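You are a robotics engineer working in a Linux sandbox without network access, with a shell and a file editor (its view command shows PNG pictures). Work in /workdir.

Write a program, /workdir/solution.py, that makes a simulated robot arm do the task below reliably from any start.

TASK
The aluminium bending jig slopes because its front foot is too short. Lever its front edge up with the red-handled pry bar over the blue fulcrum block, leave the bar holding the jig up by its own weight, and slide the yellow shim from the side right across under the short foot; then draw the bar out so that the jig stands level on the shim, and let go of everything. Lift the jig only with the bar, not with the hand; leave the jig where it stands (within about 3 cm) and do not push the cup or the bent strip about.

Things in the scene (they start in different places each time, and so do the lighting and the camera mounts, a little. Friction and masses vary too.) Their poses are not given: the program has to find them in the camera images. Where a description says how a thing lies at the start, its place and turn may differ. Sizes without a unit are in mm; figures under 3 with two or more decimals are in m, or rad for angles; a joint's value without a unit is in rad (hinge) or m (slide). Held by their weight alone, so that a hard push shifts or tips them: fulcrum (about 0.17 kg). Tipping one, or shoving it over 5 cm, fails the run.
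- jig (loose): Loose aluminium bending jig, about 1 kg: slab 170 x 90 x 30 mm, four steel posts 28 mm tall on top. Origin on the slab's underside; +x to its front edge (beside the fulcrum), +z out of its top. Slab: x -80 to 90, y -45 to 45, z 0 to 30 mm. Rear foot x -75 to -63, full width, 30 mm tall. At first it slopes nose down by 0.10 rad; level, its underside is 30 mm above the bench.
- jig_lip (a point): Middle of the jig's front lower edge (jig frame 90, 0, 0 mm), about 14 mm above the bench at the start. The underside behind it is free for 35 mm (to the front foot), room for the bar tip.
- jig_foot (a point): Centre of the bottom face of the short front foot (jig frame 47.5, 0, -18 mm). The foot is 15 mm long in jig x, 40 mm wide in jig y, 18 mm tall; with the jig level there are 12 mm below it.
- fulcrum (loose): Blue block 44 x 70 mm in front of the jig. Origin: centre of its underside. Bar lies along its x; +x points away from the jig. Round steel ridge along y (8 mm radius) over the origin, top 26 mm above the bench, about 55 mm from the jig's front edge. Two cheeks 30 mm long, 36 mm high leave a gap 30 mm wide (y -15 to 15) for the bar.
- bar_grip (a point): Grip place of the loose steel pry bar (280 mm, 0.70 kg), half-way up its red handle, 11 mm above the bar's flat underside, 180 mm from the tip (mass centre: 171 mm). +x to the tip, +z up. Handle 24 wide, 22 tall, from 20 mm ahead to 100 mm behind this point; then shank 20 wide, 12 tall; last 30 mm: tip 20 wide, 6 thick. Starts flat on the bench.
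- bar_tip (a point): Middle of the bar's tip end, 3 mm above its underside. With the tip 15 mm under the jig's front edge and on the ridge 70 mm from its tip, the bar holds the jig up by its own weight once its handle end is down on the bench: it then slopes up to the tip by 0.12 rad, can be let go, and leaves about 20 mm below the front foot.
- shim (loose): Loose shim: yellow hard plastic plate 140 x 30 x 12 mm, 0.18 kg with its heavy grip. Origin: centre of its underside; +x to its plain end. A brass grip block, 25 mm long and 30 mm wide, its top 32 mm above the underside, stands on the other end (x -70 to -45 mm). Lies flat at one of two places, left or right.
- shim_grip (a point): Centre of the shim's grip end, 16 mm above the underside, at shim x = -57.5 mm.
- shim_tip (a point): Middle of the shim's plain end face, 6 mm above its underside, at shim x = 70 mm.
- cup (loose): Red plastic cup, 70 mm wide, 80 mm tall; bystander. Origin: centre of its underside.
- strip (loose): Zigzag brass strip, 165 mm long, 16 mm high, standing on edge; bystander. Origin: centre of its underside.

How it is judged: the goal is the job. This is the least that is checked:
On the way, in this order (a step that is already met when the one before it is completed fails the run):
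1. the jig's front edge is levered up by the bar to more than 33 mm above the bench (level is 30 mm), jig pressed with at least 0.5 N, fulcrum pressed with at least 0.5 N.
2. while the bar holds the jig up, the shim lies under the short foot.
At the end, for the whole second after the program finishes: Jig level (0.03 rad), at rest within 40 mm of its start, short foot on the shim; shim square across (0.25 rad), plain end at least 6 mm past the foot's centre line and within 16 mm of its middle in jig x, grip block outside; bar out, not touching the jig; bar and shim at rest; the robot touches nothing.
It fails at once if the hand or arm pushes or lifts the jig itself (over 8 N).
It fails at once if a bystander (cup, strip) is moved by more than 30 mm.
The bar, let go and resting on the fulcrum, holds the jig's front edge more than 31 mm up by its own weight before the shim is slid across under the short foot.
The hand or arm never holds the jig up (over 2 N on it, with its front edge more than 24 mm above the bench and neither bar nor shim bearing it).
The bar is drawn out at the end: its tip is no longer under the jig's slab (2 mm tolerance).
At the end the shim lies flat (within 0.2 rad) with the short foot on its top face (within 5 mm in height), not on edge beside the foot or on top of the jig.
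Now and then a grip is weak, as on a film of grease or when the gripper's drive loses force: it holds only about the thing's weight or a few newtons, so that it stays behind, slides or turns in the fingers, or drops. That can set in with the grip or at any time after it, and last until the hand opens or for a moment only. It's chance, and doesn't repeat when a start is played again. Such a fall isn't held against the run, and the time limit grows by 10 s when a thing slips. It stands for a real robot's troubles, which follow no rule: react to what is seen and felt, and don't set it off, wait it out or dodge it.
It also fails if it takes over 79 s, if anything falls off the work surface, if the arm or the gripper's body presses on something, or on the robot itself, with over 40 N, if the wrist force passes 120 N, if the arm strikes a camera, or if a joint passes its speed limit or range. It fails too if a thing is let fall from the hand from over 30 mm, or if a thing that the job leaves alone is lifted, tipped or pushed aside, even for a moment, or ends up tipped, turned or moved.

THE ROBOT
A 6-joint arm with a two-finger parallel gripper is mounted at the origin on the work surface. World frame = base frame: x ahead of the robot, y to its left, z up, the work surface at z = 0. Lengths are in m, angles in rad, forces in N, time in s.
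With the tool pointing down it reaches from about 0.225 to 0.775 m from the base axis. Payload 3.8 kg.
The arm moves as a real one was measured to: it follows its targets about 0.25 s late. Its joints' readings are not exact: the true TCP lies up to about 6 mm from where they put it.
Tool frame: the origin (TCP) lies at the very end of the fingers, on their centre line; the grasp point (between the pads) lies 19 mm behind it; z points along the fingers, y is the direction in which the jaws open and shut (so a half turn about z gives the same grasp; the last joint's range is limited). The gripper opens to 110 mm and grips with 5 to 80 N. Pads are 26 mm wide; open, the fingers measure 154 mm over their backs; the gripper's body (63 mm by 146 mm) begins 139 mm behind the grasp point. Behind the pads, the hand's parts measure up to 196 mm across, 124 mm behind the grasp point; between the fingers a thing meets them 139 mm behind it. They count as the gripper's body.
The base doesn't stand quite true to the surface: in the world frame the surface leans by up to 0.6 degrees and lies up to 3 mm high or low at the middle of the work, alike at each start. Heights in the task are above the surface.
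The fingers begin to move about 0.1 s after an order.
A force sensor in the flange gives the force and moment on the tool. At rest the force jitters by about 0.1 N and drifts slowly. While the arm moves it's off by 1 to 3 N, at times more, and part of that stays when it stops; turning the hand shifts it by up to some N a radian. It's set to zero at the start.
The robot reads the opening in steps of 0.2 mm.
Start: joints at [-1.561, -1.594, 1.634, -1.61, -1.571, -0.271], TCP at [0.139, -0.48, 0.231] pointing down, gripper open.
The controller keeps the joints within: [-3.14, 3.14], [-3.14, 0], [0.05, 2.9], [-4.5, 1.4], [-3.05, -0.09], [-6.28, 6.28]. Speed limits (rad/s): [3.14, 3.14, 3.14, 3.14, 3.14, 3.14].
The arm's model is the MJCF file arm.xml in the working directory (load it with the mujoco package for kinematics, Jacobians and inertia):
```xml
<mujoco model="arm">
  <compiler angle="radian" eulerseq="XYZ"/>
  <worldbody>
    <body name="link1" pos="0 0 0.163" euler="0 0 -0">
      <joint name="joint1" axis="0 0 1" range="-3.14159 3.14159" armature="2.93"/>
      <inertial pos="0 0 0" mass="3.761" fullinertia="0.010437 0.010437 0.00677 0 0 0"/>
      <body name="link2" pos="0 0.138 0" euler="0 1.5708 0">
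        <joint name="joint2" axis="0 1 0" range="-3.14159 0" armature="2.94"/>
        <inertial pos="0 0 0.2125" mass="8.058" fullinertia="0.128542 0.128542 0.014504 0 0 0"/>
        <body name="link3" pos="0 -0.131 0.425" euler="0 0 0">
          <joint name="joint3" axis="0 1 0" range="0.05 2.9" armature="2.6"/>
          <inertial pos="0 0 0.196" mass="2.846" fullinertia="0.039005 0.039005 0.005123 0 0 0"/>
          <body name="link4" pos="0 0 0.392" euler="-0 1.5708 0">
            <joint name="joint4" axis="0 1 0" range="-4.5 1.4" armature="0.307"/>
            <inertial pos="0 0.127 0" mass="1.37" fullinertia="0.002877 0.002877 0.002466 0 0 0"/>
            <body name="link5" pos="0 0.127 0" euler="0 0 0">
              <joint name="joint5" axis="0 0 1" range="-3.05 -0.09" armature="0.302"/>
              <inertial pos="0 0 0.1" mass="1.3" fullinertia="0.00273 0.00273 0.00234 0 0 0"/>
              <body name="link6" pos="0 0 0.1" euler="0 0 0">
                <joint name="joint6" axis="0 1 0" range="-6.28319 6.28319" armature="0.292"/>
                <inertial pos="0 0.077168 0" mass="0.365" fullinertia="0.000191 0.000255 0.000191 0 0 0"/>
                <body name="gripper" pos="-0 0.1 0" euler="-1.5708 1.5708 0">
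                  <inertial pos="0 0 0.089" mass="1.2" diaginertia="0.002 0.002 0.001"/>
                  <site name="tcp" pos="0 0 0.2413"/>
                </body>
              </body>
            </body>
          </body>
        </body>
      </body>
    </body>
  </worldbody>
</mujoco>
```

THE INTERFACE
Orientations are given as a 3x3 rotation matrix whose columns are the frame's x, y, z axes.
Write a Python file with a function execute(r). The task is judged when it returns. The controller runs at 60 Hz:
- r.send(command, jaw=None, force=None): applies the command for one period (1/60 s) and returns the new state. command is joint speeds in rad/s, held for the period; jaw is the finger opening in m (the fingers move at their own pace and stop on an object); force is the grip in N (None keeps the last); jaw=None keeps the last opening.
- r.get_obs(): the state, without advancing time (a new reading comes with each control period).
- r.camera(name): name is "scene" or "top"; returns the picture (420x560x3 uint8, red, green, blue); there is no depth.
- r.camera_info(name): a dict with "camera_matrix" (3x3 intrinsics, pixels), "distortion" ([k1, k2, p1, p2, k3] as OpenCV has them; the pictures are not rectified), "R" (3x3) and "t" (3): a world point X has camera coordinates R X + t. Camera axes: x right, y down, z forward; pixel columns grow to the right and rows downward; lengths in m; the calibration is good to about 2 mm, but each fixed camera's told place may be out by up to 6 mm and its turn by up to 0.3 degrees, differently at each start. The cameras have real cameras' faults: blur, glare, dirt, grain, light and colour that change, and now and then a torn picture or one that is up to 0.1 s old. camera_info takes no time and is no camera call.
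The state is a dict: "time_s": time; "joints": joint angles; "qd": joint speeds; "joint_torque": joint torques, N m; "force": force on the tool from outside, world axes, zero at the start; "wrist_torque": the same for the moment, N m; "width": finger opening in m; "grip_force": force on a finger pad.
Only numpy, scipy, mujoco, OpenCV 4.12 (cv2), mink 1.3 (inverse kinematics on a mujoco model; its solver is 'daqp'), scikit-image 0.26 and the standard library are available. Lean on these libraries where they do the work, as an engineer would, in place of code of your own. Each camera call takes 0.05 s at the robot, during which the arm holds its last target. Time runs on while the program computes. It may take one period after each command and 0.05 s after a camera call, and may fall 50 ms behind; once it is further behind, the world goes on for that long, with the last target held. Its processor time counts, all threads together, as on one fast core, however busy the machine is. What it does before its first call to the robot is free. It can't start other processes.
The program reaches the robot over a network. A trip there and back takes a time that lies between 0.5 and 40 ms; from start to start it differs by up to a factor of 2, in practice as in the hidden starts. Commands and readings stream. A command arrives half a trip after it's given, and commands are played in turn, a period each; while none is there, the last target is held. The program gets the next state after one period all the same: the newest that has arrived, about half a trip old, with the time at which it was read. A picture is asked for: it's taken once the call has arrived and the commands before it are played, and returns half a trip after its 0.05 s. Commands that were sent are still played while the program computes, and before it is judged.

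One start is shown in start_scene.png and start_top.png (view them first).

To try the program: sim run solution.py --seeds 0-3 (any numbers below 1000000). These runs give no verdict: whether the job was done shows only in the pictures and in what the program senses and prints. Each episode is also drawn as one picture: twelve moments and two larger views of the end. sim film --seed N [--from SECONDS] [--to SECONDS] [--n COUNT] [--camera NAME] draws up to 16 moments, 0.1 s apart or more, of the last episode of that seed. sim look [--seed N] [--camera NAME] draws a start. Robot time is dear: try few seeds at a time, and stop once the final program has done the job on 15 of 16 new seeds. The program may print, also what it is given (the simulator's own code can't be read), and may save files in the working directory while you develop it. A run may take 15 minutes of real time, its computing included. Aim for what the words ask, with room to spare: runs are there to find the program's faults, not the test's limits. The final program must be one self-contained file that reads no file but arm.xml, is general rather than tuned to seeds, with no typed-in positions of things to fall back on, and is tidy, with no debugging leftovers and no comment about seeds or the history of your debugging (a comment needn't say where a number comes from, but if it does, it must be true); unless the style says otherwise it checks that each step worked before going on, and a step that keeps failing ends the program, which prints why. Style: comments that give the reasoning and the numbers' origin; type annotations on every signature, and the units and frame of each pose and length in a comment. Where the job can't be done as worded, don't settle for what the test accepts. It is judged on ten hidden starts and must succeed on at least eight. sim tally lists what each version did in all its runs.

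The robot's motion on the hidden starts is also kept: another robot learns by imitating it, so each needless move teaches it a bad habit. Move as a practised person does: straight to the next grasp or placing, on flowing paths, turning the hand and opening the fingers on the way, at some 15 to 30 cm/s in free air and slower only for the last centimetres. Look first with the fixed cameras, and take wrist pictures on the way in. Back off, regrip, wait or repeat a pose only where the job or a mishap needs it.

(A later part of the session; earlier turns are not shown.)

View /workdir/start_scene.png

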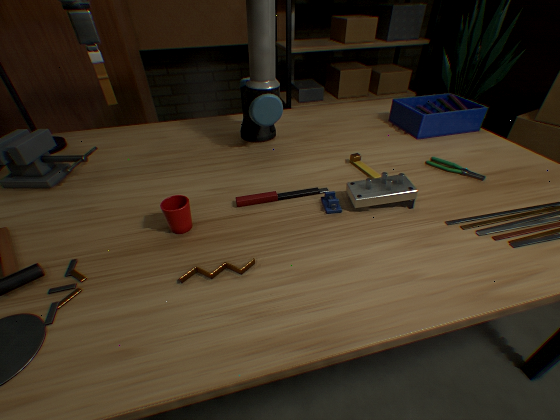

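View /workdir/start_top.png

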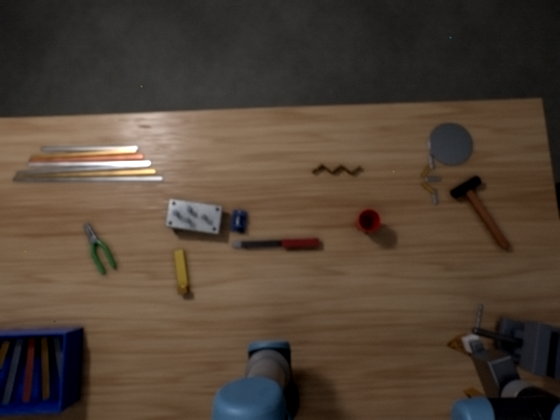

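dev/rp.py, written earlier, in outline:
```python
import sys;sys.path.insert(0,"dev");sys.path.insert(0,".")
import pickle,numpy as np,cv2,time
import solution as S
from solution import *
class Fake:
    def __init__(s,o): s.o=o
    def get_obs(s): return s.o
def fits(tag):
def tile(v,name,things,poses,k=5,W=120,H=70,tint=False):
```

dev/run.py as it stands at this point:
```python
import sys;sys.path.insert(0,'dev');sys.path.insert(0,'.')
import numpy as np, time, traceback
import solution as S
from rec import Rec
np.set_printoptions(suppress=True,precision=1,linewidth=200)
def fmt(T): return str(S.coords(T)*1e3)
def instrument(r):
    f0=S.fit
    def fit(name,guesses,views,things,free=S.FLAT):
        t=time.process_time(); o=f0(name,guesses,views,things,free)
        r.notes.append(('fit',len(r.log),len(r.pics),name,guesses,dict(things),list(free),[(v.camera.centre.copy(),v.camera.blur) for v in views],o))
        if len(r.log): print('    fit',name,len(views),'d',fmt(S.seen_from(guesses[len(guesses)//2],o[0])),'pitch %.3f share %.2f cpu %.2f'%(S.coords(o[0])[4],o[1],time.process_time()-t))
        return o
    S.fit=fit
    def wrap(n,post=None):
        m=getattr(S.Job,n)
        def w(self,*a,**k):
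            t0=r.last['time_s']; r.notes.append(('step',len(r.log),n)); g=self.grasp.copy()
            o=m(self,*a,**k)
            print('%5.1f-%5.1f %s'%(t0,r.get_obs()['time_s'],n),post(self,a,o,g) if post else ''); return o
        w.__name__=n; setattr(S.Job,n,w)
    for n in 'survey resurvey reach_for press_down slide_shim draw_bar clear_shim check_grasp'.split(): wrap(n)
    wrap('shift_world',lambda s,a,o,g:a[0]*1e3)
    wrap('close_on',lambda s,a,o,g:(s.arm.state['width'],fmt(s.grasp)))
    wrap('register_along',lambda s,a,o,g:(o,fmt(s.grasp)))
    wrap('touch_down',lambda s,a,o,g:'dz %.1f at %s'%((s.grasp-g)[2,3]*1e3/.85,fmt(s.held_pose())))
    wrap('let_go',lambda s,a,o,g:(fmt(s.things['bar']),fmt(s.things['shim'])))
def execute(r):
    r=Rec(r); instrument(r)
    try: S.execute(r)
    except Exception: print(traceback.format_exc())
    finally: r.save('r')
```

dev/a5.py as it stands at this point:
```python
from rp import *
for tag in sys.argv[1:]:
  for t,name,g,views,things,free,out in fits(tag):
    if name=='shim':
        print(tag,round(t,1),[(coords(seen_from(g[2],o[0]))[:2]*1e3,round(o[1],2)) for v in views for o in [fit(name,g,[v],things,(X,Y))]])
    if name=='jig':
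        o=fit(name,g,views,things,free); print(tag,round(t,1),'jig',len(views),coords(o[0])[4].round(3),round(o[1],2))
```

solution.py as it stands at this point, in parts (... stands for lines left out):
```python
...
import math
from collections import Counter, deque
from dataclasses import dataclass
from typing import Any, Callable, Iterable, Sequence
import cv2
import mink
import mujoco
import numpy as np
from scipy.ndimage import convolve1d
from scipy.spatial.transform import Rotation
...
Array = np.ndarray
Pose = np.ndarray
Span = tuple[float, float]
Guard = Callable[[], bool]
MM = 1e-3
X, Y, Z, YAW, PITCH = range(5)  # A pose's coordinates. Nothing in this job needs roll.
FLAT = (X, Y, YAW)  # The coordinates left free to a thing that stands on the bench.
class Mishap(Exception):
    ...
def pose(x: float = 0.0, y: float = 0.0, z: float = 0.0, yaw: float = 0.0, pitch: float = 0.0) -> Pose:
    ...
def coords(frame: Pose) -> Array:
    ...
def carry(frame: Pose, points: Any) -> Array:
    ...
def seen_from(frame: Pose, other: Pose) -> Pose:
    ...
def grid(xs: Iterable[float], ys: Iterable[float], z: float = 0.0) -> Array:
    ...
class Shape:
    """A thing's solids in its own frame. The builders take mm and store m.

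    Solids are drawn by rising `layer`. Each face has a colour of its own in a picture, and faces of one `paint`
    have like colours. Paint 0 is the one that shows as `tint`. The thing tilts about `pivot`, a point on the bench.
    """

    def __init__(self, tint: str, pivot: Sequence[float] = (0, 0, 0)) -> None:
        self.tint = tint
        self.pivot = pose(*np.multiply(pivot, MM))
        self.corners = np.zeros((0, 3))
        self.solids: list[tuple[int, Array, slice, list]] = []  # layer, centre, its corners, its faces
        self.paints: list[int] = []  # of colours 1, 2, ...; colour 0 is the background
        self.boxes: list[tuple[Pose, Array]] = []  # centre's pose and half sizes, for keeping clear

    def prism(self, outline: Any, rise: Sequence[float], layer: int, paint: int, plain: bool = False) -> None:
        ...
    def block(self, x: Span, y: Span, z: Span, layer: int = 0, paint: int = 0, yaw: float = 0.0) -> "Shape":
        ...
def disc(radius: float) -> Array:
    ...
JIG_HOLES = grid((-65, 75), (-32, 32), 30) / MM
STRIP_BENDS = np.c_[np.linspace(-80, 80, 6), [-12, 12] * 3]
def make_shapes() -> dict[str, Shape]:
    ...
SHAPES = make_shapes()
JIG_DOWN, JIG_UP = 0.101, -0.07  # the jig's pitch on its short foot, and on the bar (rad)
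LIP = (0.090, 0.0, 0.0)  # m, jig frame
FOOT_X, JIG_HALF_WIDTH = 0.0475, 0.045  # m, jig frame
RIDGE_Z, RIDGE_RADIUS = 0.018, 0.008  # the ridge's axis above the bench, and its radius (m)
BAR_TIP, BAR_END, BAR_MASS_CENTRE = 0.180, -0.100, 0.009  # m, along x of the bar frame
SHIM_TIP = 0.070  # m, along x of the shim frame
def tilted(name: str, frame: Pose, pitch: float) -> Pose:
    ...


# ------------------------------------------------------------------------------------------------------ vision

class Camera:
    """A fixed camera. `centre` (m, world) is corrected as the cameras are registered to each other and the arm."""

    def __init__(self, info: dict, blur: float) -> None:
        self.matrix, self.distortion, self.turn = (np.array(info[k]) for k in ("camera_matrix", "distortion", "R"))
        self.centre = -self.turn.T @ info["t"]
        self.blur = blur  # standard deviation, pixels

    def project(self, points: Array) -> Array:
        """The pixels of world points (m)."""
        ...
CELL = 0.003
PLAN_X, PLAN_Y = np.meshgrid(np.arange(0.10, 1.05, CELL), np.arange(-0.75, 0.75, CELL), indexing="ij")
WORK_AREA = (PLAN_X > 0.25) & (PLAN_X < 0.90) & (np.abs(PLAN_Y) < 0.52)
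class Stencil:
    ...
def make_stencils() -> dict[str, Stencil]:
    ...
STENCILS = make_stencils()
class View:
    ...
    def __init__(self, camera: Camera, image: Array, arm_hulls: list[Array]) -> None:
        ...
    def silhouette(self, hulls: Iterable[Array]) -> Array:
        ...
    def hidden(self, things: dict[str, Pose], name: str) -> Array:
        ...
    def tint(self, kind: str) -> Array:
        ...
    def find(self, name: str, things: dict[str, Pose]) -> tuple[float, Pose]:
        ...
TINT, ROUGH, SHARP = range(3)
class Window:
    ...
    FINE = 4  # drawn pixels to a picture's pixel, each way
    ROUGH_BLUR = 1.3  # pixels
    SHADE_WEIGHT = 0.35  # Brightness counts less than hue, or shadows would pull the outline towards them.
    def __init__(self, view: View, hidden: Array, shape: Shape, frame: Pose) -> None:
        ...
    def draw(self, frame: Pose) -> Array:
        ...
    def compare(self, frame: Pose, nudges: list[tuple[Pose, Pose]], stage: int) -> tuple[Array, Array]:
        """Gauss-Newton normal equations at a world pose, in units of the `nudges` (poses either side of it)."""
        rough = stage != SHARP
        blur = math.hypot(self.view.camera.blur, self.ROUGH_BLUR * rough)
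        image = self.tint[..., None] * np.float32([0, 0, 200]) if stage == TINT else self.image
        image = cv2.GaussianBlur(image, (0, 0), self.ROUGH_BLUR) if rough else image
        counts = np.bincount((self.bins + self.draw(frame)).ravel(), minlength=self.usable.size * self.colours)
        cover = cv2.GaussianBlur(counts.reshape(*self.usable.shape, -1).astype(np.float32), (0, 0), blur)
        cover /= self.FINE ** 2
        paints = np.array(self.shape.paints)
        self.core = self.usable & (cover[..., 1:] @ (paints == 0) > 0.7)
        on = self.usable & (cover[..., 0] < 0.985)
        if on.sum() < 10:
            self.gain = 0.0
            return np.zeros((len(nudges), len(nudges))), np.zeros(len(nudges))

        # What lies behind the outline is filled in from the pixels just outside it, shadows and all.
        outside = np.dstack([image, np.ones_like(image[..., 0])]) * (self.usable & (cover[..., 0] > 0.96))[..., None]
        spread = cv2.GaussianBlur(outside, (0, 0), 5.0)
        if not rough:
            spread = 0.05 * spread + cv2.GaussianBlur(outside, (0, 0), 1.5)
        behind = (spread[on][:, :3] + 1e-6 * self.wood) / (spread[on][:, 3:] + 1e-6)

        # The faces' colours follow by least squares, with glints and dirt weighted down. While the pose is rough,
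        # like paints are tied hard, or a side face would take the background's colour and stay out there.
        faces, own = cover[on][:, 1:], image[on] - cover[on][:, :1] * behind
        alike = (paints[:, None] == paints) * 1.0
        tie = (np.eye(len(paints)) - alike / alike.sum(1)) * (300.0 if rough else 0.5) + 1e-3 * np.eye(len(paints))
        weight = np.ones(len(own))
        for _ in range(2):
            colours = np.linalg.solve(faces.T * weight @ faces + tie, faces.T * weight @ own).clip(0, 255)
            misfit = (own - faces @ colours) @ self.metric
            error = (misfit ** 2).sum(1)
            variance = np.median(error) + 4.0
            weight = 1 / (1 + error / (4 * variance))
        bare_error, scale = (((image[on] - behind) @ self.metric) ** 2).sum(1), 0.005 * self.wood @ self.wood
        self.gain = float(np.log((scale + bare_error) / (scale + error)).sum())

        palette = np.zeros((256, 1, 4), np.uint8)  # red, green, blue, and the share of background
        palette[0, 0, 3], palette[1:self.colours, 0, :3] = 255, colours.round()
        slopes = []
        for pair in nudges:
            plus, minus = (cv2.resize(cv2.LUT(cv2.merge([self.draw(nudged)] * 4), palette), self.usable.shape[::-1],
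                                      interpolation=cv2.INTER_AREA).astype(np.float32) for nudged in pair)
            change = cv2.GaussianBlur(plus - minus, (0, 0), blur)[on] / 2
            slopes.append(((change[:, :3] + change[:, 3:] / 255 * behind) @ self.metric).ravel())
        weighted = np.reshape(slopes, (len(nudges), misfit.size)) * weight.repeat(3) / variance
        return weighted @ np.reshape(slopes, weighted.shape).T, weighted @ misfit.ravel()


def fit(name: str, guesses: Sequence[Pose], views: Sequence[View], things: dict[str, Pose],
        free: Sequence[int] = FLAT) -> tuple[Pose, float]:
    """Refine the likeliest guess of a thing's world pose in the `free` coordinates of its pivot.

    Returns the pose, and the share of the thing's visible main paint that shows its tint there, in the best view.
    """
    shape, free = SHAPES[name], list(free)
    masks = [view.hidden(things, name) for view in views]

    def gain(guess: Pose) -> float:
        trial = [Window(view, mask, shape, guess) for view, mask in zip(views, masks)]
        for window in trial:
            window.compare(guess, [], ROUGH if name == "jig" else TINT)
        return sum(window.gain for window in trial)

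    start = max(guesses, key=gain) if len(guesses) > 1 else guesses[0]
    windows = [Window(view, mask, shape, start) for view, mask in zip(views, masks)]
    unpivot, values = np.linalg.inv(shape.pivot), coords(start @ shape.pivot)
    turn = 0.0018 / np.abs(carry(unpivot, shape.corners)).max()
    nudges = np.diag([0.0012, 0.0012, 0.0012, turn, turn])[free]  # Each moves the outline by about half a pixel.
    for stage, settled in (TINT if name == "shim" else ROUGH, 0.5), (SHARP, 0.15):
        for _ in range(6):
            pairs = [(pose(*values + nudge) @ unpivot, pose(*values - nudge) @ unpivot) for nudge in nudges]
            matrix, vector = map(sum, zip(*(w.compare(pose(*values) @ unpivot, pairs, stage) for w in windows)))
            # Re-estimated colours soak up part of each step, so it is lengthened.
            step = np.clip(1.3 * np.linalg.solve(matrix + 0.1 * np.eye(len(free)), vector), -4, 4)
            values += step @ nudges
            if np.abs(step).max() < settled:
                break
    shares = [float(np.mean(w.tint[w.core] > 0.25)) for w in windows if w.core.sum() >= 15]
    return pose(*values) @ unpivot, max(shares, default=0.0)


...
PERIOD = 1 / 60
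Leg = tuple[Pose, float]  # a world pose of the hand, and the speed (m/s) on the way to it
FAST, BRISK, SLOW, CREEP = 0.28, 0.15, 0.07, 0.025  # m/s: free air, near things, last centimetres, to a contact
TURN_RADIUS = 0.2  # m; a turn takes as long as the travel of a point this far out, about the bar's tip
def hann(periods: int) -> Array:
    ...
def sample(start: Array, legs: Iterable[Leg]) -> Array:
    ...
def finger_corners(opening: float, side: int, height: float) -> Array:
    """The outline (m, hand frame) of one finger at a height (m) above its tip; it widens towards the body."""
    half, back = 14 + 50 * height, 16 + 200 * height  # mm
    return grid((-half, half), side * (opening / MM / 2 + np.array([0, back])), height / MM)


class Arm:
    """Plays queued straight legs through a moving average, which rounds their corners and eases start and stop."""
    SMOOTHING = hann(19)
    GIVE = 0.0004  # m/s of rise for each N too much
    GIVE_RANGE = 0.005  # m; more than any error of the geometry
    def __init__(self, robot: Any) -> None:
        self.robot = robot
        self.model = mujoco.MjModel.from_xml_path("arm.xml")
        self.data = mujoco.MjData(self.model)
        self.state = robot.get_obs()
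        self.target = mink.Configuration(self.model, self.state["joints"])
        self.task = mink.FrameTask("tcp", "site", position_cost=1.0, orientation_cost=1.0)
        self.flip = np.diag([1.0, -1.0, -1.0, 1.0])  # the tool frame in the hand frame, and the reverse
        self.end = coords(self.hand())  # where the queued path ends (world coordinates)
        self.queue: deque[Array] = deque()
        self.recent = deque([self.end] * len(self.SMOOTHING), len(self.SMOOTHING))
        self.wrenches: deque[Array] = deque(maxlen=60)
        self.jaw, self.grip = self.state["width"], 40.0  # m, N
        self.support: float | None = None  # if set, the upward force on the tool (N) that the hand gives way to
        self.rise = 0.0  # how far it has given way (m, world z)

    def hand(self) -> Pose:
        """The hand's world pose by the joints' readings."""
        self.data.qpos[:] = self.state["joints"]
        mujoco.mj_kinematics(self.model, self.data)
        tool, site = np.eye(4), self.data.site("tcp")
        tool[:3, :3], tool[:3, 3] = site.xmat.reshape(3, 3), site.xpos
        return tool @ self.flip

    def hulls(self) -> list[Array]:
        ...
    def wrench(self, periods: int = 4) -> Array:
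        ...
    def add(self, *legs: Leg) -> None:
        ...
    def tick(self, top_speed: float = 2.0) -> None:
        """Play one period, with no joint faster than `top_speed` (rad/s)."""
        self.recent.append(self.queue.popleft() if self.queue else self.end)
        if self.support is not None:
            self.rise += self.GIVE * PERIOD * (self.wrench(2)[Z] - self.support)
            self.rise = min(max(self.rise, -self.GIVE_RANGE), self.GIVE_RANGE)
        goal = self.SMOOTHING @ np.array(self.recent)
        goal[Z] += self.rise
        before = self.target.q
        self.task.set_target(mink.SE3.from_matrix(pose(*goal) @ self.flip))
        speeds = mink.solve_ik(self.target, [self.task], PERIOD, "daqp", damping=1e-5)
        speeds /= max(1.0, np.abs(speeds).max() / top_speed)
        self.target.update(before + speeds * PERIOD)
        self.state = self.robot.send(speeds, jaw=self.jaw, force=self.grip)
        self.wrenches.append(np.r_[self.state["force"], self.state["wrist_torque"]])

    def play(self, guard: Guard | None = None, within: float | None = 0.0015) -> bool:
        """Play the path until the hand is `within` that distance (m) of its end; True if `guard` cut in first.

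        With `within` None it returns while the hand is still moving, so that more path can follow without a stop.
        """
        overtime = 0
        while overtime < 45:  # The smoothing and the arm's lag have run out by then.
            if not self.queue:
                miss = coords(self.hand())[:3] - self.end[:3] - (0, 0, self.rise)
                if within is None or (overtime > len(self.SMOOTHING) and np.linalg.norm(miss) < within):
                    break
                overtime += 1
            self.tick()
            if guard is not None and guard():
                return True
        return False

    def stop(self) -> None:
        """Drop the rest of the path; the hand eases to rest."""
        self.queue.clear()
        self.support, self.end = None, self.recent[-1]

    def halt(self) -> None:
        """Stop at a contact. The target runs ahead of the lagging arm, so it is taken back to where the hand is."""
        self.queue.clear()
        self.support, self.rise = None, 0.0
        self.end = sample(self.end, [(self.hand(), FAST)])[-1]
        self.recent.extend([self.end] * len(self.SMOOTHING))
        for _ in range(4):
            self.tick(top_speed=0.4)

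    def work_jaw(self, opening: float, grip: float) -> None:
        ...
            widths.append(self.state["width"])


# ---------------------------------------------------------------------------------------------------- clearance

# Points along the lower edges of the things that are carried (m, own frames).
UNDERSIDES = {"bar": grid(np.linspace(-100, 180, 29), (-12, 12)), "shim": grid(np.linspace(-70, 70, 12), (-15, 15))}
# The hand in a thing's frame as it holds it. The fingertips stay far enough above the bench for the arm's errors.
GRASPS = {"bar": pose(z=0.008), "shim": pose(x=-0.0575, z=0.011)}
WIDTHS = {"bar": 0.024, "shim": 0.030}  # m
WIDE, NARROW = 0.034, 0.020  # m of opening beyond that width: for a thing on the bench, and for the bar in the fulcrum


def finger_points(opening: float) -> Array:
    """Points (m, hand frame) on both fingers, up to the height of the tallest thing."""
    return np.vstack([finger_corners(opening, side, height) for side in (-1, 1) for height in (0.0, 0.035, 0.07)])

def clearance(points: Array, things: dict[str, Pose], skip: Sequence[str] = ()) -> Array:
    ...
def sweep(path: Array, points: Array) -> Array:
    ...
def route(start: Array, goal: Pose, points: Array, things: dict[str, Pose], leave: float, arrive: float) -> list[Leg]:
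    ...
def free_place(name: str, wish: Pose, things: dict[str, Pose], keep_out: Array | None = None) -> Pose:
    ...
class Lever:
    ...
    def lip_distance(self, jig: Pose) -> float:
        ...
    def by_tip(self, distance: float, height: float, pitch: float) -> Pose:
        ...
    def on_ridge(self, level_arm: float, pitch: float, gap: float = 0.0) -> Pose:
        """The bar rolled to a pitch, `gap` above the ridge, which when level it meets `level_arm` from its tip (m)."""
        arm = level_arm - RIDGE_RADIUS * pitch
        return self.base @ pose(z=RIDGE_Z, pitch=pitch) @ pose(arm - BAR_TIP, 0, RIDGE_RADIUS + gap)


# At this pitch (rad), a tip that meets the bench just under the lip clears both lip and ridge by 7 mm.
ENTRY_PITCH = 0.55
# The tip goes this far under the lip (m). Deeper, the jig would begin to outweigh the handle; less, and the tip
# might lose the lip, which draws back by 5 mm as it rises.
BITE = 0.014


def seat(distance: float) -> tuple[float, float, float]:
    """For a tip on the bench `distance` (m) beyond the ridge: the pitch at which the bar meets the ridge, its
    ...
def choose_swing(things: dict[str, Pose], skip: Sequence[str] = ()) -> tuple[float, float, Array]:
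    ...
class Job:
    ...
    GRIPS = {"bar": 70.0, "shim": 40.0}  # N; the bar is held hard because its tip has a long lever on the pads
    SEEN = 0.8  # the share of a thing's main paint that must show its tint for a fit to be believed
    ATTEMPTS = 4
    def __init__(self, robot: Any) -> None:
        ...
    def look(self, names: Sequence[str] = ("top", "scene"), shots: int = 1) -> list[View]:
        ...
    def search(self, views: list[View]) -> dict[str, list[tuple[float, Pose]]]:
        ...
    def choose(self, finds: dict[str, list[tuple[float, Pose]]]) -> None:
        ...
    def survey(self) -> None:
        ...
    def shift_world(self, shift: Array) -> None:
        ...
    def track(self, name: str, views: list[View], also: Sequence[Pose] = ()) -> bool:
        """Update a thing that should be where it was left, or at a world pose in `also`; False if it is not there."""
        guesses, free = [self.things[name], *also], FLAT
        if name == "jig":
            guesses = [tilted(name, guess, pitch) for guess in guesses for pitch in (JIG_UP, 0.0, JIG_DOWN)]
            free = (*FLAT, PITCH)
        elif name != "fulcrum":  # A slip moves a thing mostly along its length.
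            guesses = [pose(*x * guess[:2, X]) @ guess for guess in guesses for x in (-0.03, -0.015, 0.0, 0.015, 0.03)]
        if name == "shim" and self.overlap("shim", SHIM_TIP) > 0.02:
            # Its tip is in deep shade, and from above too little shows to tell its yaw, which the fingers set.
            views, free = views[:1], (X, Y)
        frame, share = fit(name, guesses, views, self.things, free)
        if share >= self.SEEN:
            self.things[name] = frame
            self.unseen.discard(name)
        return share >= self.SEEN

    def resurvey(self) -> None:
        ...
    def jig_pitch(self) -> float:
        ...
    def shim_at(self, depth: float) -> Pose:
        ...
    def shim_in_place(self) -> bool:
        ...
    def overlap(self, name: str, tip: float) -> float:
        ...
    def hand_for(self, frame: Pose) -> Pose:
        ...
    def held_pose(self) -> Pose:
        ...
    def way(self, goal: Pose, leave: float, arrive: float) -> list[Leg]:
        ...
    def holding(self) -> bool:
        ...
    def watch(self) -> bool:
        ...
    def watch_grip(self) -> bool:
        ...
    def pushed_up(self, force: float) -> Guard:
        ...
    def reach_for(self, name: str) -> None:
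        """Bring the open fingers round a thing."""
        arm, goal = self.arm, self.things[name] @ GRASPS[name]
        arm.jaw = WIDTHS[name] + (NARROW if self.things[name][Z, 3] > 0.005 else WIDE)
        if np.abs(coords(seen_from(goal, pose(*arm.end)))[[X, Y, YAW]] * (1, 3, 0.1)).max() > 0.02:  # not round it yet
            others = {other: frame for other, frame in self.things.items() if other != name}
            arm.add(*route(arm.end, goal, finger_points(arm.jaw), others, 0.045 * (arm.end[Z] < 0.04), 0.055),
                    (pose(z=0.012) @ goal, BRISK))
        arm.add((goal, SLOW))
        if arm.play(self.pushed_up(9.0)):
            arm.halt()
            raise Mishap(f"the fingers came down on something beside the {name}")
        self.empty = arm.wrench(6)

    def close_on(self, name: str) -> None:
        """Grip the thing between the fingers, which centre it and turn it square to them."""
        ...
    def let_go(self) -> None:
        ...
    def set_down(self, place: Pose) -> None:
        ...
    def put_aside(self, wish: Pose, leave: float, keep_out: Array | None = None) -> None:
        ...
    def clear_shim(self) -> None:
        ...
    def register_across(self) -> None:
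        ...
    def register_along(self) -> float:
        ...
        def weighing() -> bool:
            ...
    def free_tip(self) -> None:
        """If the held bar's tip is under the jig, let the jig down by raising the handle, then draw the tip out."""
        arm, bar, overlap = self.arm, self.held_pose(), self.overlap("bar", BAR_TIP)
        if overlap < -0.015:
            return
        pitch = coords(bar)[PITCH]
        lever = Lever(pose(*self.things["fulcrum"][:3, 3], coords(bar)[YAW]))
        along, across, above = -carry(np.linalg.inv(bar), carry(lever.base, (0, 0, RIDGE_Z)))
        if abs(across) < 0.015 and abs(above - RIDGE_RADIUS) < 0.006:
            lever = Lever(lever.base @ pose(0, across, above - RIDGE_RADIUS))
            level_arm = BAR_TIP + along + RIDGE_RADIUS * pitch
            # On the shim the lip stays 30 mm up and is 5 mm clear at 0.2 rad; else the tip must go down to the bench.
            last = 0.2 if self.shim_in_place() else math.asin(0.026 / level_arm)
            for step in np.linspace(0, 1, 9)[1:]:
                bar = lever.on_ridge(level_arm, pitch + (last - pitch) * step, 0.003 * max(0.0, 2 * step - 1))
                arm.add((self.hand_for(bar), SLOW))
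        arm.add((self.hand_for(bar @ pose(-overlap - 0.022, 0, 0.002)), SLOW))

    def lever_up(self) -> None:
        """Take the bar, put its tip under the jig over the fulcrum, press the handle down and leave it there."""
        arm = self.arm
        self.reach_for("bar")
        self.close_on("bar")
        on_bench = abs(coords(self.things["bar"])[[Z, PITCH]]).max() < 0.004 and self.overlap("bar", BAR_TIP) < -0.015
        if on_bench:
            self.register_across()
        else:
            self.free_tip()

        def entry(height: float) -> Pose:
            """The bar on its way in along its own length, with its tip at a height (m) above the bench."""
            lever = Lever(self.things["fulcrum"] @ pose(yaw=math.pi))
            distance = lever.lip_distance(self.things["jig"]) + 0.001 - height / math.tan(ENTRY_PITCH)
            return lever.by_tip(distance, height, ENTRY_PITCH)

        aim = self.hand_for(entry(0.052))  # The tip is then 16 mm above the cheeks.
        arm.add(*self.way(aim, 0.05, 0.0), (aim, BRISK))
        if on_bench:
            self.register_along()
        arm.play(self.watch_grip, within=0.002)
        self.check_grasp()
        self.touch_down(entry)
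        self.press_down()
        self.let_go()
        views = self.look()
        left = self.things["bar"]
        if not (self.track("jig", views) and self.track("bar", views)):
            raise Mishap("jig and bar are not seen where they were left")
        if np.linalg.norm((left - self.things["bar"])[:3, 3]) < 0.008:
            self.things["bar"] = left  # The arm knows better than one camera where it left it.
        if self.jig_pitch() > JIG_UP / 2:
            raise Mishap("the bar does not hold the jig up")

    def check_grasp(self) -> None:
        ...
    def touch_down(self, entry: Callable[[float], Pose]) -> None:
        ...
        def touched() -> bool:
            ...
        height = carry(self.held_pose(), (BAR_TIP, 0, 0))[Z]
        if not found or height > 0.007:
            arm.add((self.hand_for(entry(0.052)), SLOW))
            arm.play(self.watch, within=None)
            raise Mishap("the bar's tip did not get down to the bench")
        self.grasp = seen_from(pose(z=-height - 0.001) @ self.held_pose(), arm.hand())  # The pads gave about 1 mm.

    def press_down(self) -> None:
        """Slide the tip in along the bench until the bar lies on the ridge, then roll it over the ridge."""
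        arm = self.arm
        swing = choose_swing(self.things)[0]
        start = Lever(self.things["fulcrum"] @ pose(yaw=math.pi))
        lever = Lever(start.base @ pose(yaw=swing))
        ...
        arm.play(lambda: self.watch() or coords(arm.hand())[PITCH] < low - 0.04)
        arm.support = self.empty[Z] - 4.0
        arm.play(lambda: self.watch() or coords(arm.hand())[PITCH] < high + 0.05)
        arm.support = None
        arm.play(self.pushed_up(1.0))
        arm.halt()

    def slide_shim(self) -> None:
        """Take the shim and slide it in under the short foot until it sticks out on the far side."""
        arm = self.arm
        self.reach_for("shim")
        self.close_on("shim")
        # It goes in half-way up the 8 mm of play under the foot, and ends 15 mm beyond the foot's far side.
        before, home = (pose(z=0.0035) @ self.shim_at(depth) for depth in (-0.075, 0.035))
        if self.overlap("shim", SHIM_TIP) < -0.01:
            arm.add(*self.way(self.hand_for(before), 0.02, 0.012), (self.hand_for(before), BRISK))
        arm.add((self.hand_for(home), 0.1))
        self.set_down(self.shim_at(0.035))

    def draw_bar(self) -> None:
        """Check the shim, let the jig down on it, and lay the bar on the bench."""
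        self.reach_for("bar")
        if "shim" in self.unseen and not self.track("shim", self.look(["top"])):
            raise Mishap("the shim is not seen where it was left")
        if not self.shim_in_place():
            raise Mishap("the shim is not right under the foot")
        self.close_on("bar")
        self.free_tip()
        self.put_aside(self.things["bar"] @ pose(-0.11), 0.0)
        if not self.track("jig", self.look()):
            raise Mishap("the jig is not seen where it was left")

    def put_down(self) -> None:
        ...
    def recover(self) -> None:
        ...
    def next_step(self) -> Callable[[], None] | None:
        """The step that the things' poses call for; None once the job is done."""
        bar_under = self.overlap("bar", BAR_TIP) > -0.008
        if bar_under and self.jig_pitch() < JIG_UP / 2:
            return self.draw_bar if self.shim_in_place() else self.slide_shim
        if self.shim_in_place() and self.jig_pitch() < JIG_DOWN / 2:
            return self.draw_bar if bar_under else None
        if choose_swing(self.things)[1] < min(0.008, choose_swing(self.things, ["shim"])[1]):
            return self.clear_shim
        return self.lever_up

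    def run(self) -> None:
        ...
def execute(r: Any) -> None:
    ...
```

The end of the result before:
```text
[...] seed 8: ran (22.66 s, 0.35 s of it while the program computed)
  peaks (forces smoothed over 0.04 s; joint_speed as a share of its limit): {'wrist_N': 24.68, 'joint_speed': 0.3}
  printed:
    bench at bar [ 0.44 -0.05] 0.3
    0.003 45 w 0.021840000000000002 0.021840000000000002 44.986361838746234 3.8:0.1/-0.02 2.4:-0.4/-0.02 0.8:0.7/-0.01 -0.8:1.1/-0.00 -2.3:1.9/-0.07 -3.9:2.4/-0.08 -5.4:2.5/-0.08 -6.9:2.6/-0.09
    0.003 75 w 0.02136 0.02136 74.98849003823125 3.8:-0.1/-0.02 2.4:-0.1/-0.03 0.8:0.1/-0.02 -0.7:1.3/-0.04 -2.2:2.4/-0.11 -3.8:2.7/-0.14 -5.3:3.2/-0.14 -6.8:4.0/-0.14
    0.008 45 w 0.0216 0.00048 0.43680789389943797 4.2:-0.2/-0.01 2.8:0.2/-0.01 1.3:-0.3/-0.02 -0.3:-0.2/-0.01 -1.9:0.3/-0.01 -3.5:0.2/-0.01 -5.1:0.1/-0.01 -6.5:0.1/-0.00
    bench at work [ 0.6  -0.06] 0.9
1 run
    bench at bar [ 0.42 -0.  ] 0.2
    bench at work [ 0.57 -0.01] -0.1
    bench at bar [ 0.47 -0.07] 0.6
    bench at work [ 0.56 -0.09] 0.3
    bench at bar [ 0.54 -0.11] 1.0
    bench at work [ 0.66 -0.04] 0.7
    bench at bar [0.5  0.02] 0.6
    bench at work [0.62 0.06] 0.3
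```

```bash
cd /workdir; export OMP_NUM_THREADS=1 OPENBLAS_NUM_THREADS=1; python - <<'E'
s=open('solution.py').read()
def rep(a,b):
    global s
    assert s.count(a)==1,(s.count(a),a)
    s=s.replace(a,b)
def cut(a,b,new=''):
    global s
    i=s.index(a); j=s.index(b,i); s=s[:i]+new+s[j:]
# arm without admittance
cut("    GIVE = 0.0004","\n    def __init__")
cut("        self.support: float | None","\n    def hand(self)")
cut("        if self.support is not None:","        goal = self.SMOOTHING")
rep("        goal[Z] += self.rise\n","")
rep("miss = coords(self.hand())[:3] - self.end[:3] - (0, 0, self.rise)","miss = self.hand()[:3, 3] - self.end[:3]")
rep("self.support, self.end = None, self.recent[-1]","self.end = self.recent[-1]")
rep("        self.support, self.rise = None, 0.0\n","")
rep('''    def play(self, guard: Guard | None = None, within: float | None = 0.0015) -> bool:
        """Play the path until the hand is `within` that distance (m) of its end; True if `guard` cut in first.

        With `within` None it returns while the hand is still moving, so that more path can follow without a stop.
        """
''','''    def play(self, guard: Guard | None = None, within: float = 0.0015) -> bool:
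        """Play the path until the hand is `within` that distance (m) of its end; True if `guard` cut in first."""
''')
rep("if within is None or (overtime > len(self.SMOOTHING) and np.linalg.norm(miss) < within):","if overtime > len(self.SMOOTHING) and np.linalg.norm(miss) < within:")
rep('''# The hand in a thing's frame as it holds it. The fingertips stay far enough above the bench for the arm's errors.
GRASPS = {"bar": pose(z=0.008)''','''# The hand in a thing's frame as it holds it. The bar is taken deep, as the fingers' very tips squeeze it out; when
# touched with the fingertips, the bench read between 0 and 1 mm all over the work area.
GRASPS = {"bar": pose(z=0.0035)''')
rep("WIDE, NARROW = 0.034, 0.020","WIDE, NARROW = 0.034, 0.016")
rep('''        arm.add((goal, SLOW))
        if arm.play(self.pushed_up(9.0)):
            arm.halt()
            raise Mishap(f"the fingers came down on something beside the {name}")
''','''        arm.add((goal, SLOW))
        if arm.play(self.pushed_up(9.0)):
            arm.halt()
            if arm.end[Z] > goal[Z, 3] + 0.005:
                raise Mishap(f"the fingers came down on something beside the {name}")
            arm.add((pose(z=0.002) @ pose(*arm.end), CREEP))  # It was only the bench.
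            arm.play()
''')
# shim check
rep('''        image = cv2.GaussianBlur(image, (0, 0), self.ROUGH_BLUR) if rough else image
''','''        image = cv2.GaussianBlur(image, (0, 0), self.ROUGH_BLUR) if rough else image
''')
rep('''        alike = (paints[:, None] == paints) * 1.0
''','''        alike = np.where(stage == TINT and self.shape.tint == "yellow", 1.0, paints[:, None] == paints)  # Brass is too.
''')
rep("free: Sequence[int] = FLAT) -> tuple[Pose, float]:","free: Sequence[int] = FLAT, stages: Sequence[int] = (ROUGH, SHARP)) -> tuple[Pose, float]:")
rep('''    for stage, settled in (TINT if name == "shim" else ROUGH, 0.5), (SHARP, 0.15):''','''    for stage in stages:''')
rep("if np.abs(step).max() < settled:","if np.abs(step).max() < (0.15 if stage == SHARP else 0.5):")
cut('''        if name == "shim" and self.overlap("shim", SHIM_TIP) > 0.02:''',"        if share >= self.SEEN:",'''        if name == "shim" and self.overlap("shim", SHIM_TIP) > 0.02:
            # It is in the jig's shadow, and too little of it shows to tell its yaw, which the fingers set.
            free, stages = (X, Y), (TINT,)
        frame, share = fit(name, guesses, views, self.things, free, stages)
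''')
rep("guesses, free = [self.things[name], *also], FLAT","guesses, free, stages = [self.things[name], *also], FLAT, (ROUGH, SHARP)")
rep('self.track("shim", self.look(["top"]))','self.track("shim", self.look())')
# lever
cut("        def entry(height: float)","    def slide_shim",'''        aim = self.hand_for(self.entry(0.052))  # The tip is then 16 mm above the cheeks.
        arm.add(*self.way(aim, 0.05, 0.0), (aim, BRISK))
        if on_bench:
            self.register_along()
        arm.play(self.watch_grip, within=0.002)
        self.check_grasp()
        high = self.pry()
        self.let_go()

        # The bar now lies on the ridge and the bench, unless something higher stopped its handle early.
        if coords(self.things["bar"])[PITCH] < high + 0.06:
            self.things["bar"] = tilted("bar", self.things["bar"], high)
        left, views = self.things["bar"], self.look()
        if not (self.track("jig", views) and self.track("bar", views)):
            raise Mishap("jig and bar are not seen where they were left")
        # The fingers have fixed its line better than the cameras can; only along it may it have slid.
        self.things["bar"] = left @ pose(seen_from(left, self.things["bar"])[X, 3])
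        if self.jig_pitch() > JIG_UP / 2:
            raise Mishap("the bar does not hold the jig up")

    def entry(self, height: float) -> Pose:
        """The bar's world pose on its way in along its own length, with the tip at a height (m) above the bench."""
        lever = Lever(self.things["fulcrum"] @ pose(yaw=math.pi))
        distance = lever.lip_distance(self.things["jig"]) + FIRST_BITE - height / math.tan(ENTRY_PITCH)
        return lever.by_tip(distance, height, ENTRY_PITCH)

    def check_grasp(self) -> None:
        """See that the bar has not slid or turned in the fingers, and take up the arm's error at this place."""
        expected = self.held_pose()
        seen, share = fit("bar", [expected], self.look()[1:], self.things, (Y, Z, PITCH))
        x, _, z, _, pitch = coords(seen_from(expected, seen))
        if share < self.SEEN or abs(x) > 0.009 or abs(z) > 0.0055 or abs(pitch) > 0.04:
            raise Mishap("the bar has moved in the fingers")
        # The slanting camera cannot tell lower from nearer, so what it says of the height counts only half.
        self.grasp = np.linalg.inv(pose(x, 0, z / 2, 0, pitch / 2)) @ self.grasp

    def pry(self) -> float:
        """In one move: feed the bar through the gap to the bench, slide the tip in, and roll it over the ridge.

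        The bar twists in the pads under a few N at its tip or on the ridge, which takes up the last millimetres of
        error. Returns the pitch (rad) at which it comes to rest.
        """
        arm = self.arm
        square = Lever(self.things["fulcrum"] @ pose(yaw=math.pi))
        swing = choose_swing(self.things)[0]
        lever = Lever(square.base @ pose(yaw=swing))
        near, far = square.lip_distance(self.things["jig"]) + FIRST_BITE, lever.lip_distance(self.things["jig"]) + BITE
        low, level_arm, high = seat(far)
        path = [(self.entry(0.042), SLOW), (self.entry(0.010), 0.08), (self.entry(0.0), 0.05)]
        for step in np.linspace(0, 1, 6)[1:]:  # Any swing is made here, while the tip bears no load.
            swung = Lever(square.base @ pose(yaw=swing * step))
            path.append((swung.by_tip(near + (far - near) * step, 0.0005, ENTRY_PITCH + (low - ENTRY_PITCH) * step), 0.06))
        path += [(lever.on_ridge(level_arm, pitch), 0.06) for pitch in np.linspace(low, high + 0.025, 11)[1:]]
        path.append((lever.on_ridge(level_arm, high - 0.06), 0.016))
        arm.add(*((self.hand_for(bar), speed) for bar, speed in path))

        free = arm.wrench(8)

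        def blocked() -> bool:
            change = arm.wrench(3) - free
            return bool(change[Z] > 3.5 or np.linalg.norm(change[3:]) > 0.4)

        def tip_height() -> float:
            return float(carry(self.held_pose(), (BAR_TIP, 0, 0))[Z])

        arm.play(lambda: self.watch() or blocked() or tip_height() < 0.007)
        if tip_height() >= 0.007:
            arm.halt()
            arm.add((self.hand_for(self.entry(0.052)), SLOW))
            arm.play(self.watch)
            raise Mishap("the bar did not pass between the cheeks and under the lip")
        arm.play(lambda: self.watch() or coords(self.held_pose())[PITCH] < high + 0.09)
        # The handle's landing is a sudden rise in force; its level says little, as it shifts with the hand's turn.
        arm.play(lambda: self.watch() or arm.wrench(2)[Z] - arm.wrench(20)[Z] > 2.5)
        arm.halt()
        return high

''')
rep("# The tip goes this far under the lip (m).","FIRST_BITE = 0.001  # m\n# The tip goes this far under the lip (m).")
rep('''            # On the shim the lip stays 30 mm up and is 5 mm clear at 0.2 rad; else the tip must go down to the bench.
            last = 0.2 if''','''            # On the shim the lip stays 30 mm up and is 6 mm clear at 0.22 rad; else the tip must go down to the bench.
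            last = 0.22 if''')
rep("0.003 * max(0.0, 2 * step - 1)","0.004 * max(0.0, 2 * step - 1)")
rep('''            return self.draw_bar if bar_under else None
''','''            room = clearance(carry(self.things["bar"], UNDERSIDES["bar"])[None], {"jig": self.things["jig"]})[0]
            return self.draw_bar if bar_under or room < 0.008 else None
''')
open('solution.py','w').write(s)
s=open('dev/run.py').read()
s=s.replace("free=S.FLAT):","free=S.FLAT,stages=(1,2)):").replace("things,free)\n","things,free,stages)\n").replace("press_down","pry")
s=s.replace("""    wrap('touch_down',lambda s,a,o,g:'dz %.1f at %s'%((s.grasp-g)[2,3]*1e3/.85,fmt(s.held_pose())))\n""","")
s=s.replace("'survey resurvey reach_for pry slide_shim draw_bar clear_shim check_grasp'","'resurvey'")
s=s.replace("    wrap('shift_world',lambda s,a,o,g:a[0]*1e3)\n","    wrap('pry',lambda s,a,o,g:'high %.3f end %s w %.4f'%(o,fmt(s.held_pose()),s.arm.state['width']))\n    wrap('check_grasp',lambda s,a,o,g:s.arm.state['width'])\n")
s=s.replace("(fmt(s.things['bar']),fmt(s.things['shim']))","fmt(s.things[s.handled])")
open('dev/run.py','w').write(s)
E
cat > dev/a5.py <<'E'
from rp import *
for tag in sys.argv[1:]:
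  for t,name,g,views,things,free,out in fits(tag):
    if name=='shim':
        if len(views)==1:
            continue
        print(tag,round(t,1),[(coords(seen_from(g[2],o[0]))[:2]*1e3,round(o[1],2)) for sh in((0,0),(.022,.004),(-.008,-.008)) for o in [fit(name,[x@pose(*sh) for x in g[:5]],views,things,(X,Y),(TINT,))]])
E
python dev/a5.py cd37e1 bf264b d77c31 69f322 9c64a5;  python dev/off.py | cut -c1-95 | awk '$0!~/swing  0.00/'
```

```text
cd37e1 22.9 [(array([-1.6, -1.1]), 1.0), (array([-0.9, -1.1]), 1.0), (array([-1.5, -1.7]), 1.0)]
bf264b 21.2 [(array([10.7, -1.4]), 1.0), (array([ 9.2, -1. ]), 1.0), (array([ 9. , -2.2]), 1.0)]
d77c31 21.8 [(array([ 0.8, -4.5]), 1.0), (array([-0.4, -2.9]), 1.0), (array([22.9, -6.8]), 0.89)]
d77c31 22.3 [(array([-12.3,  -3. ]), 1.0), (array([-10.9,  -3. ]), 1.0), (array([-11.5,  -4.5]), 1.0)]
d77c31 22.9 [(array([1. , 0.4]), 1.0), (array([3. , 1.5]), 1.0), (array([ 2.4, -0.8]), 1.0)]
69f322 27.5 [(array([1.3, 1.9]), 1.0), (array([1.7, 2.1]), 1.0), (array([1.8, 2.1]), 1.0)]
9c64a5 31.8 [(array([-0.2,  0.2]), 1.0), (array([-0.2,  0.8]), 1.0), (array([-1.3, -0.4]), 1.0)]
 0 t=0.93 D=54.7 lat= -6.3 dyaw=-0.03 swing -0.18 room  -5.1 |  0.00  74.2 clear_shim[1.0, 0.99
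 1 t=0.93 D=56.8 lat=  2.2 dyaw= 0.01 swing  0.26 room   2.4 |  0.26   2.4 lever_up[1.0, 1.0]ji
 9 t=0.69 D=53.4 lat=-13.2 dyaw=-0.06 swing -0.02 room   8.7 | -0.02   8.7 lever_up[1.0, 0.99]j
14 t=0.90 D=54.7 lat= -3.7 dyaw=-0.03 swing -0.02 room   8.2 | -0.02   8.2 lever_up[1.0, 1.0]ji
35 t=0.89 D=58.8 lat= -2.3 dyaw=-0.05 swing  0.24 room   3.4 |  0.24   3.4 lever_up[1.0, 0.96]j
45 t=0.74 D=55.5 lat= -3.0 dyaw=-0.01 swing -0.16 room   8.3 | -0.16   8.3 lever_up[1.0, 0.93]j
```

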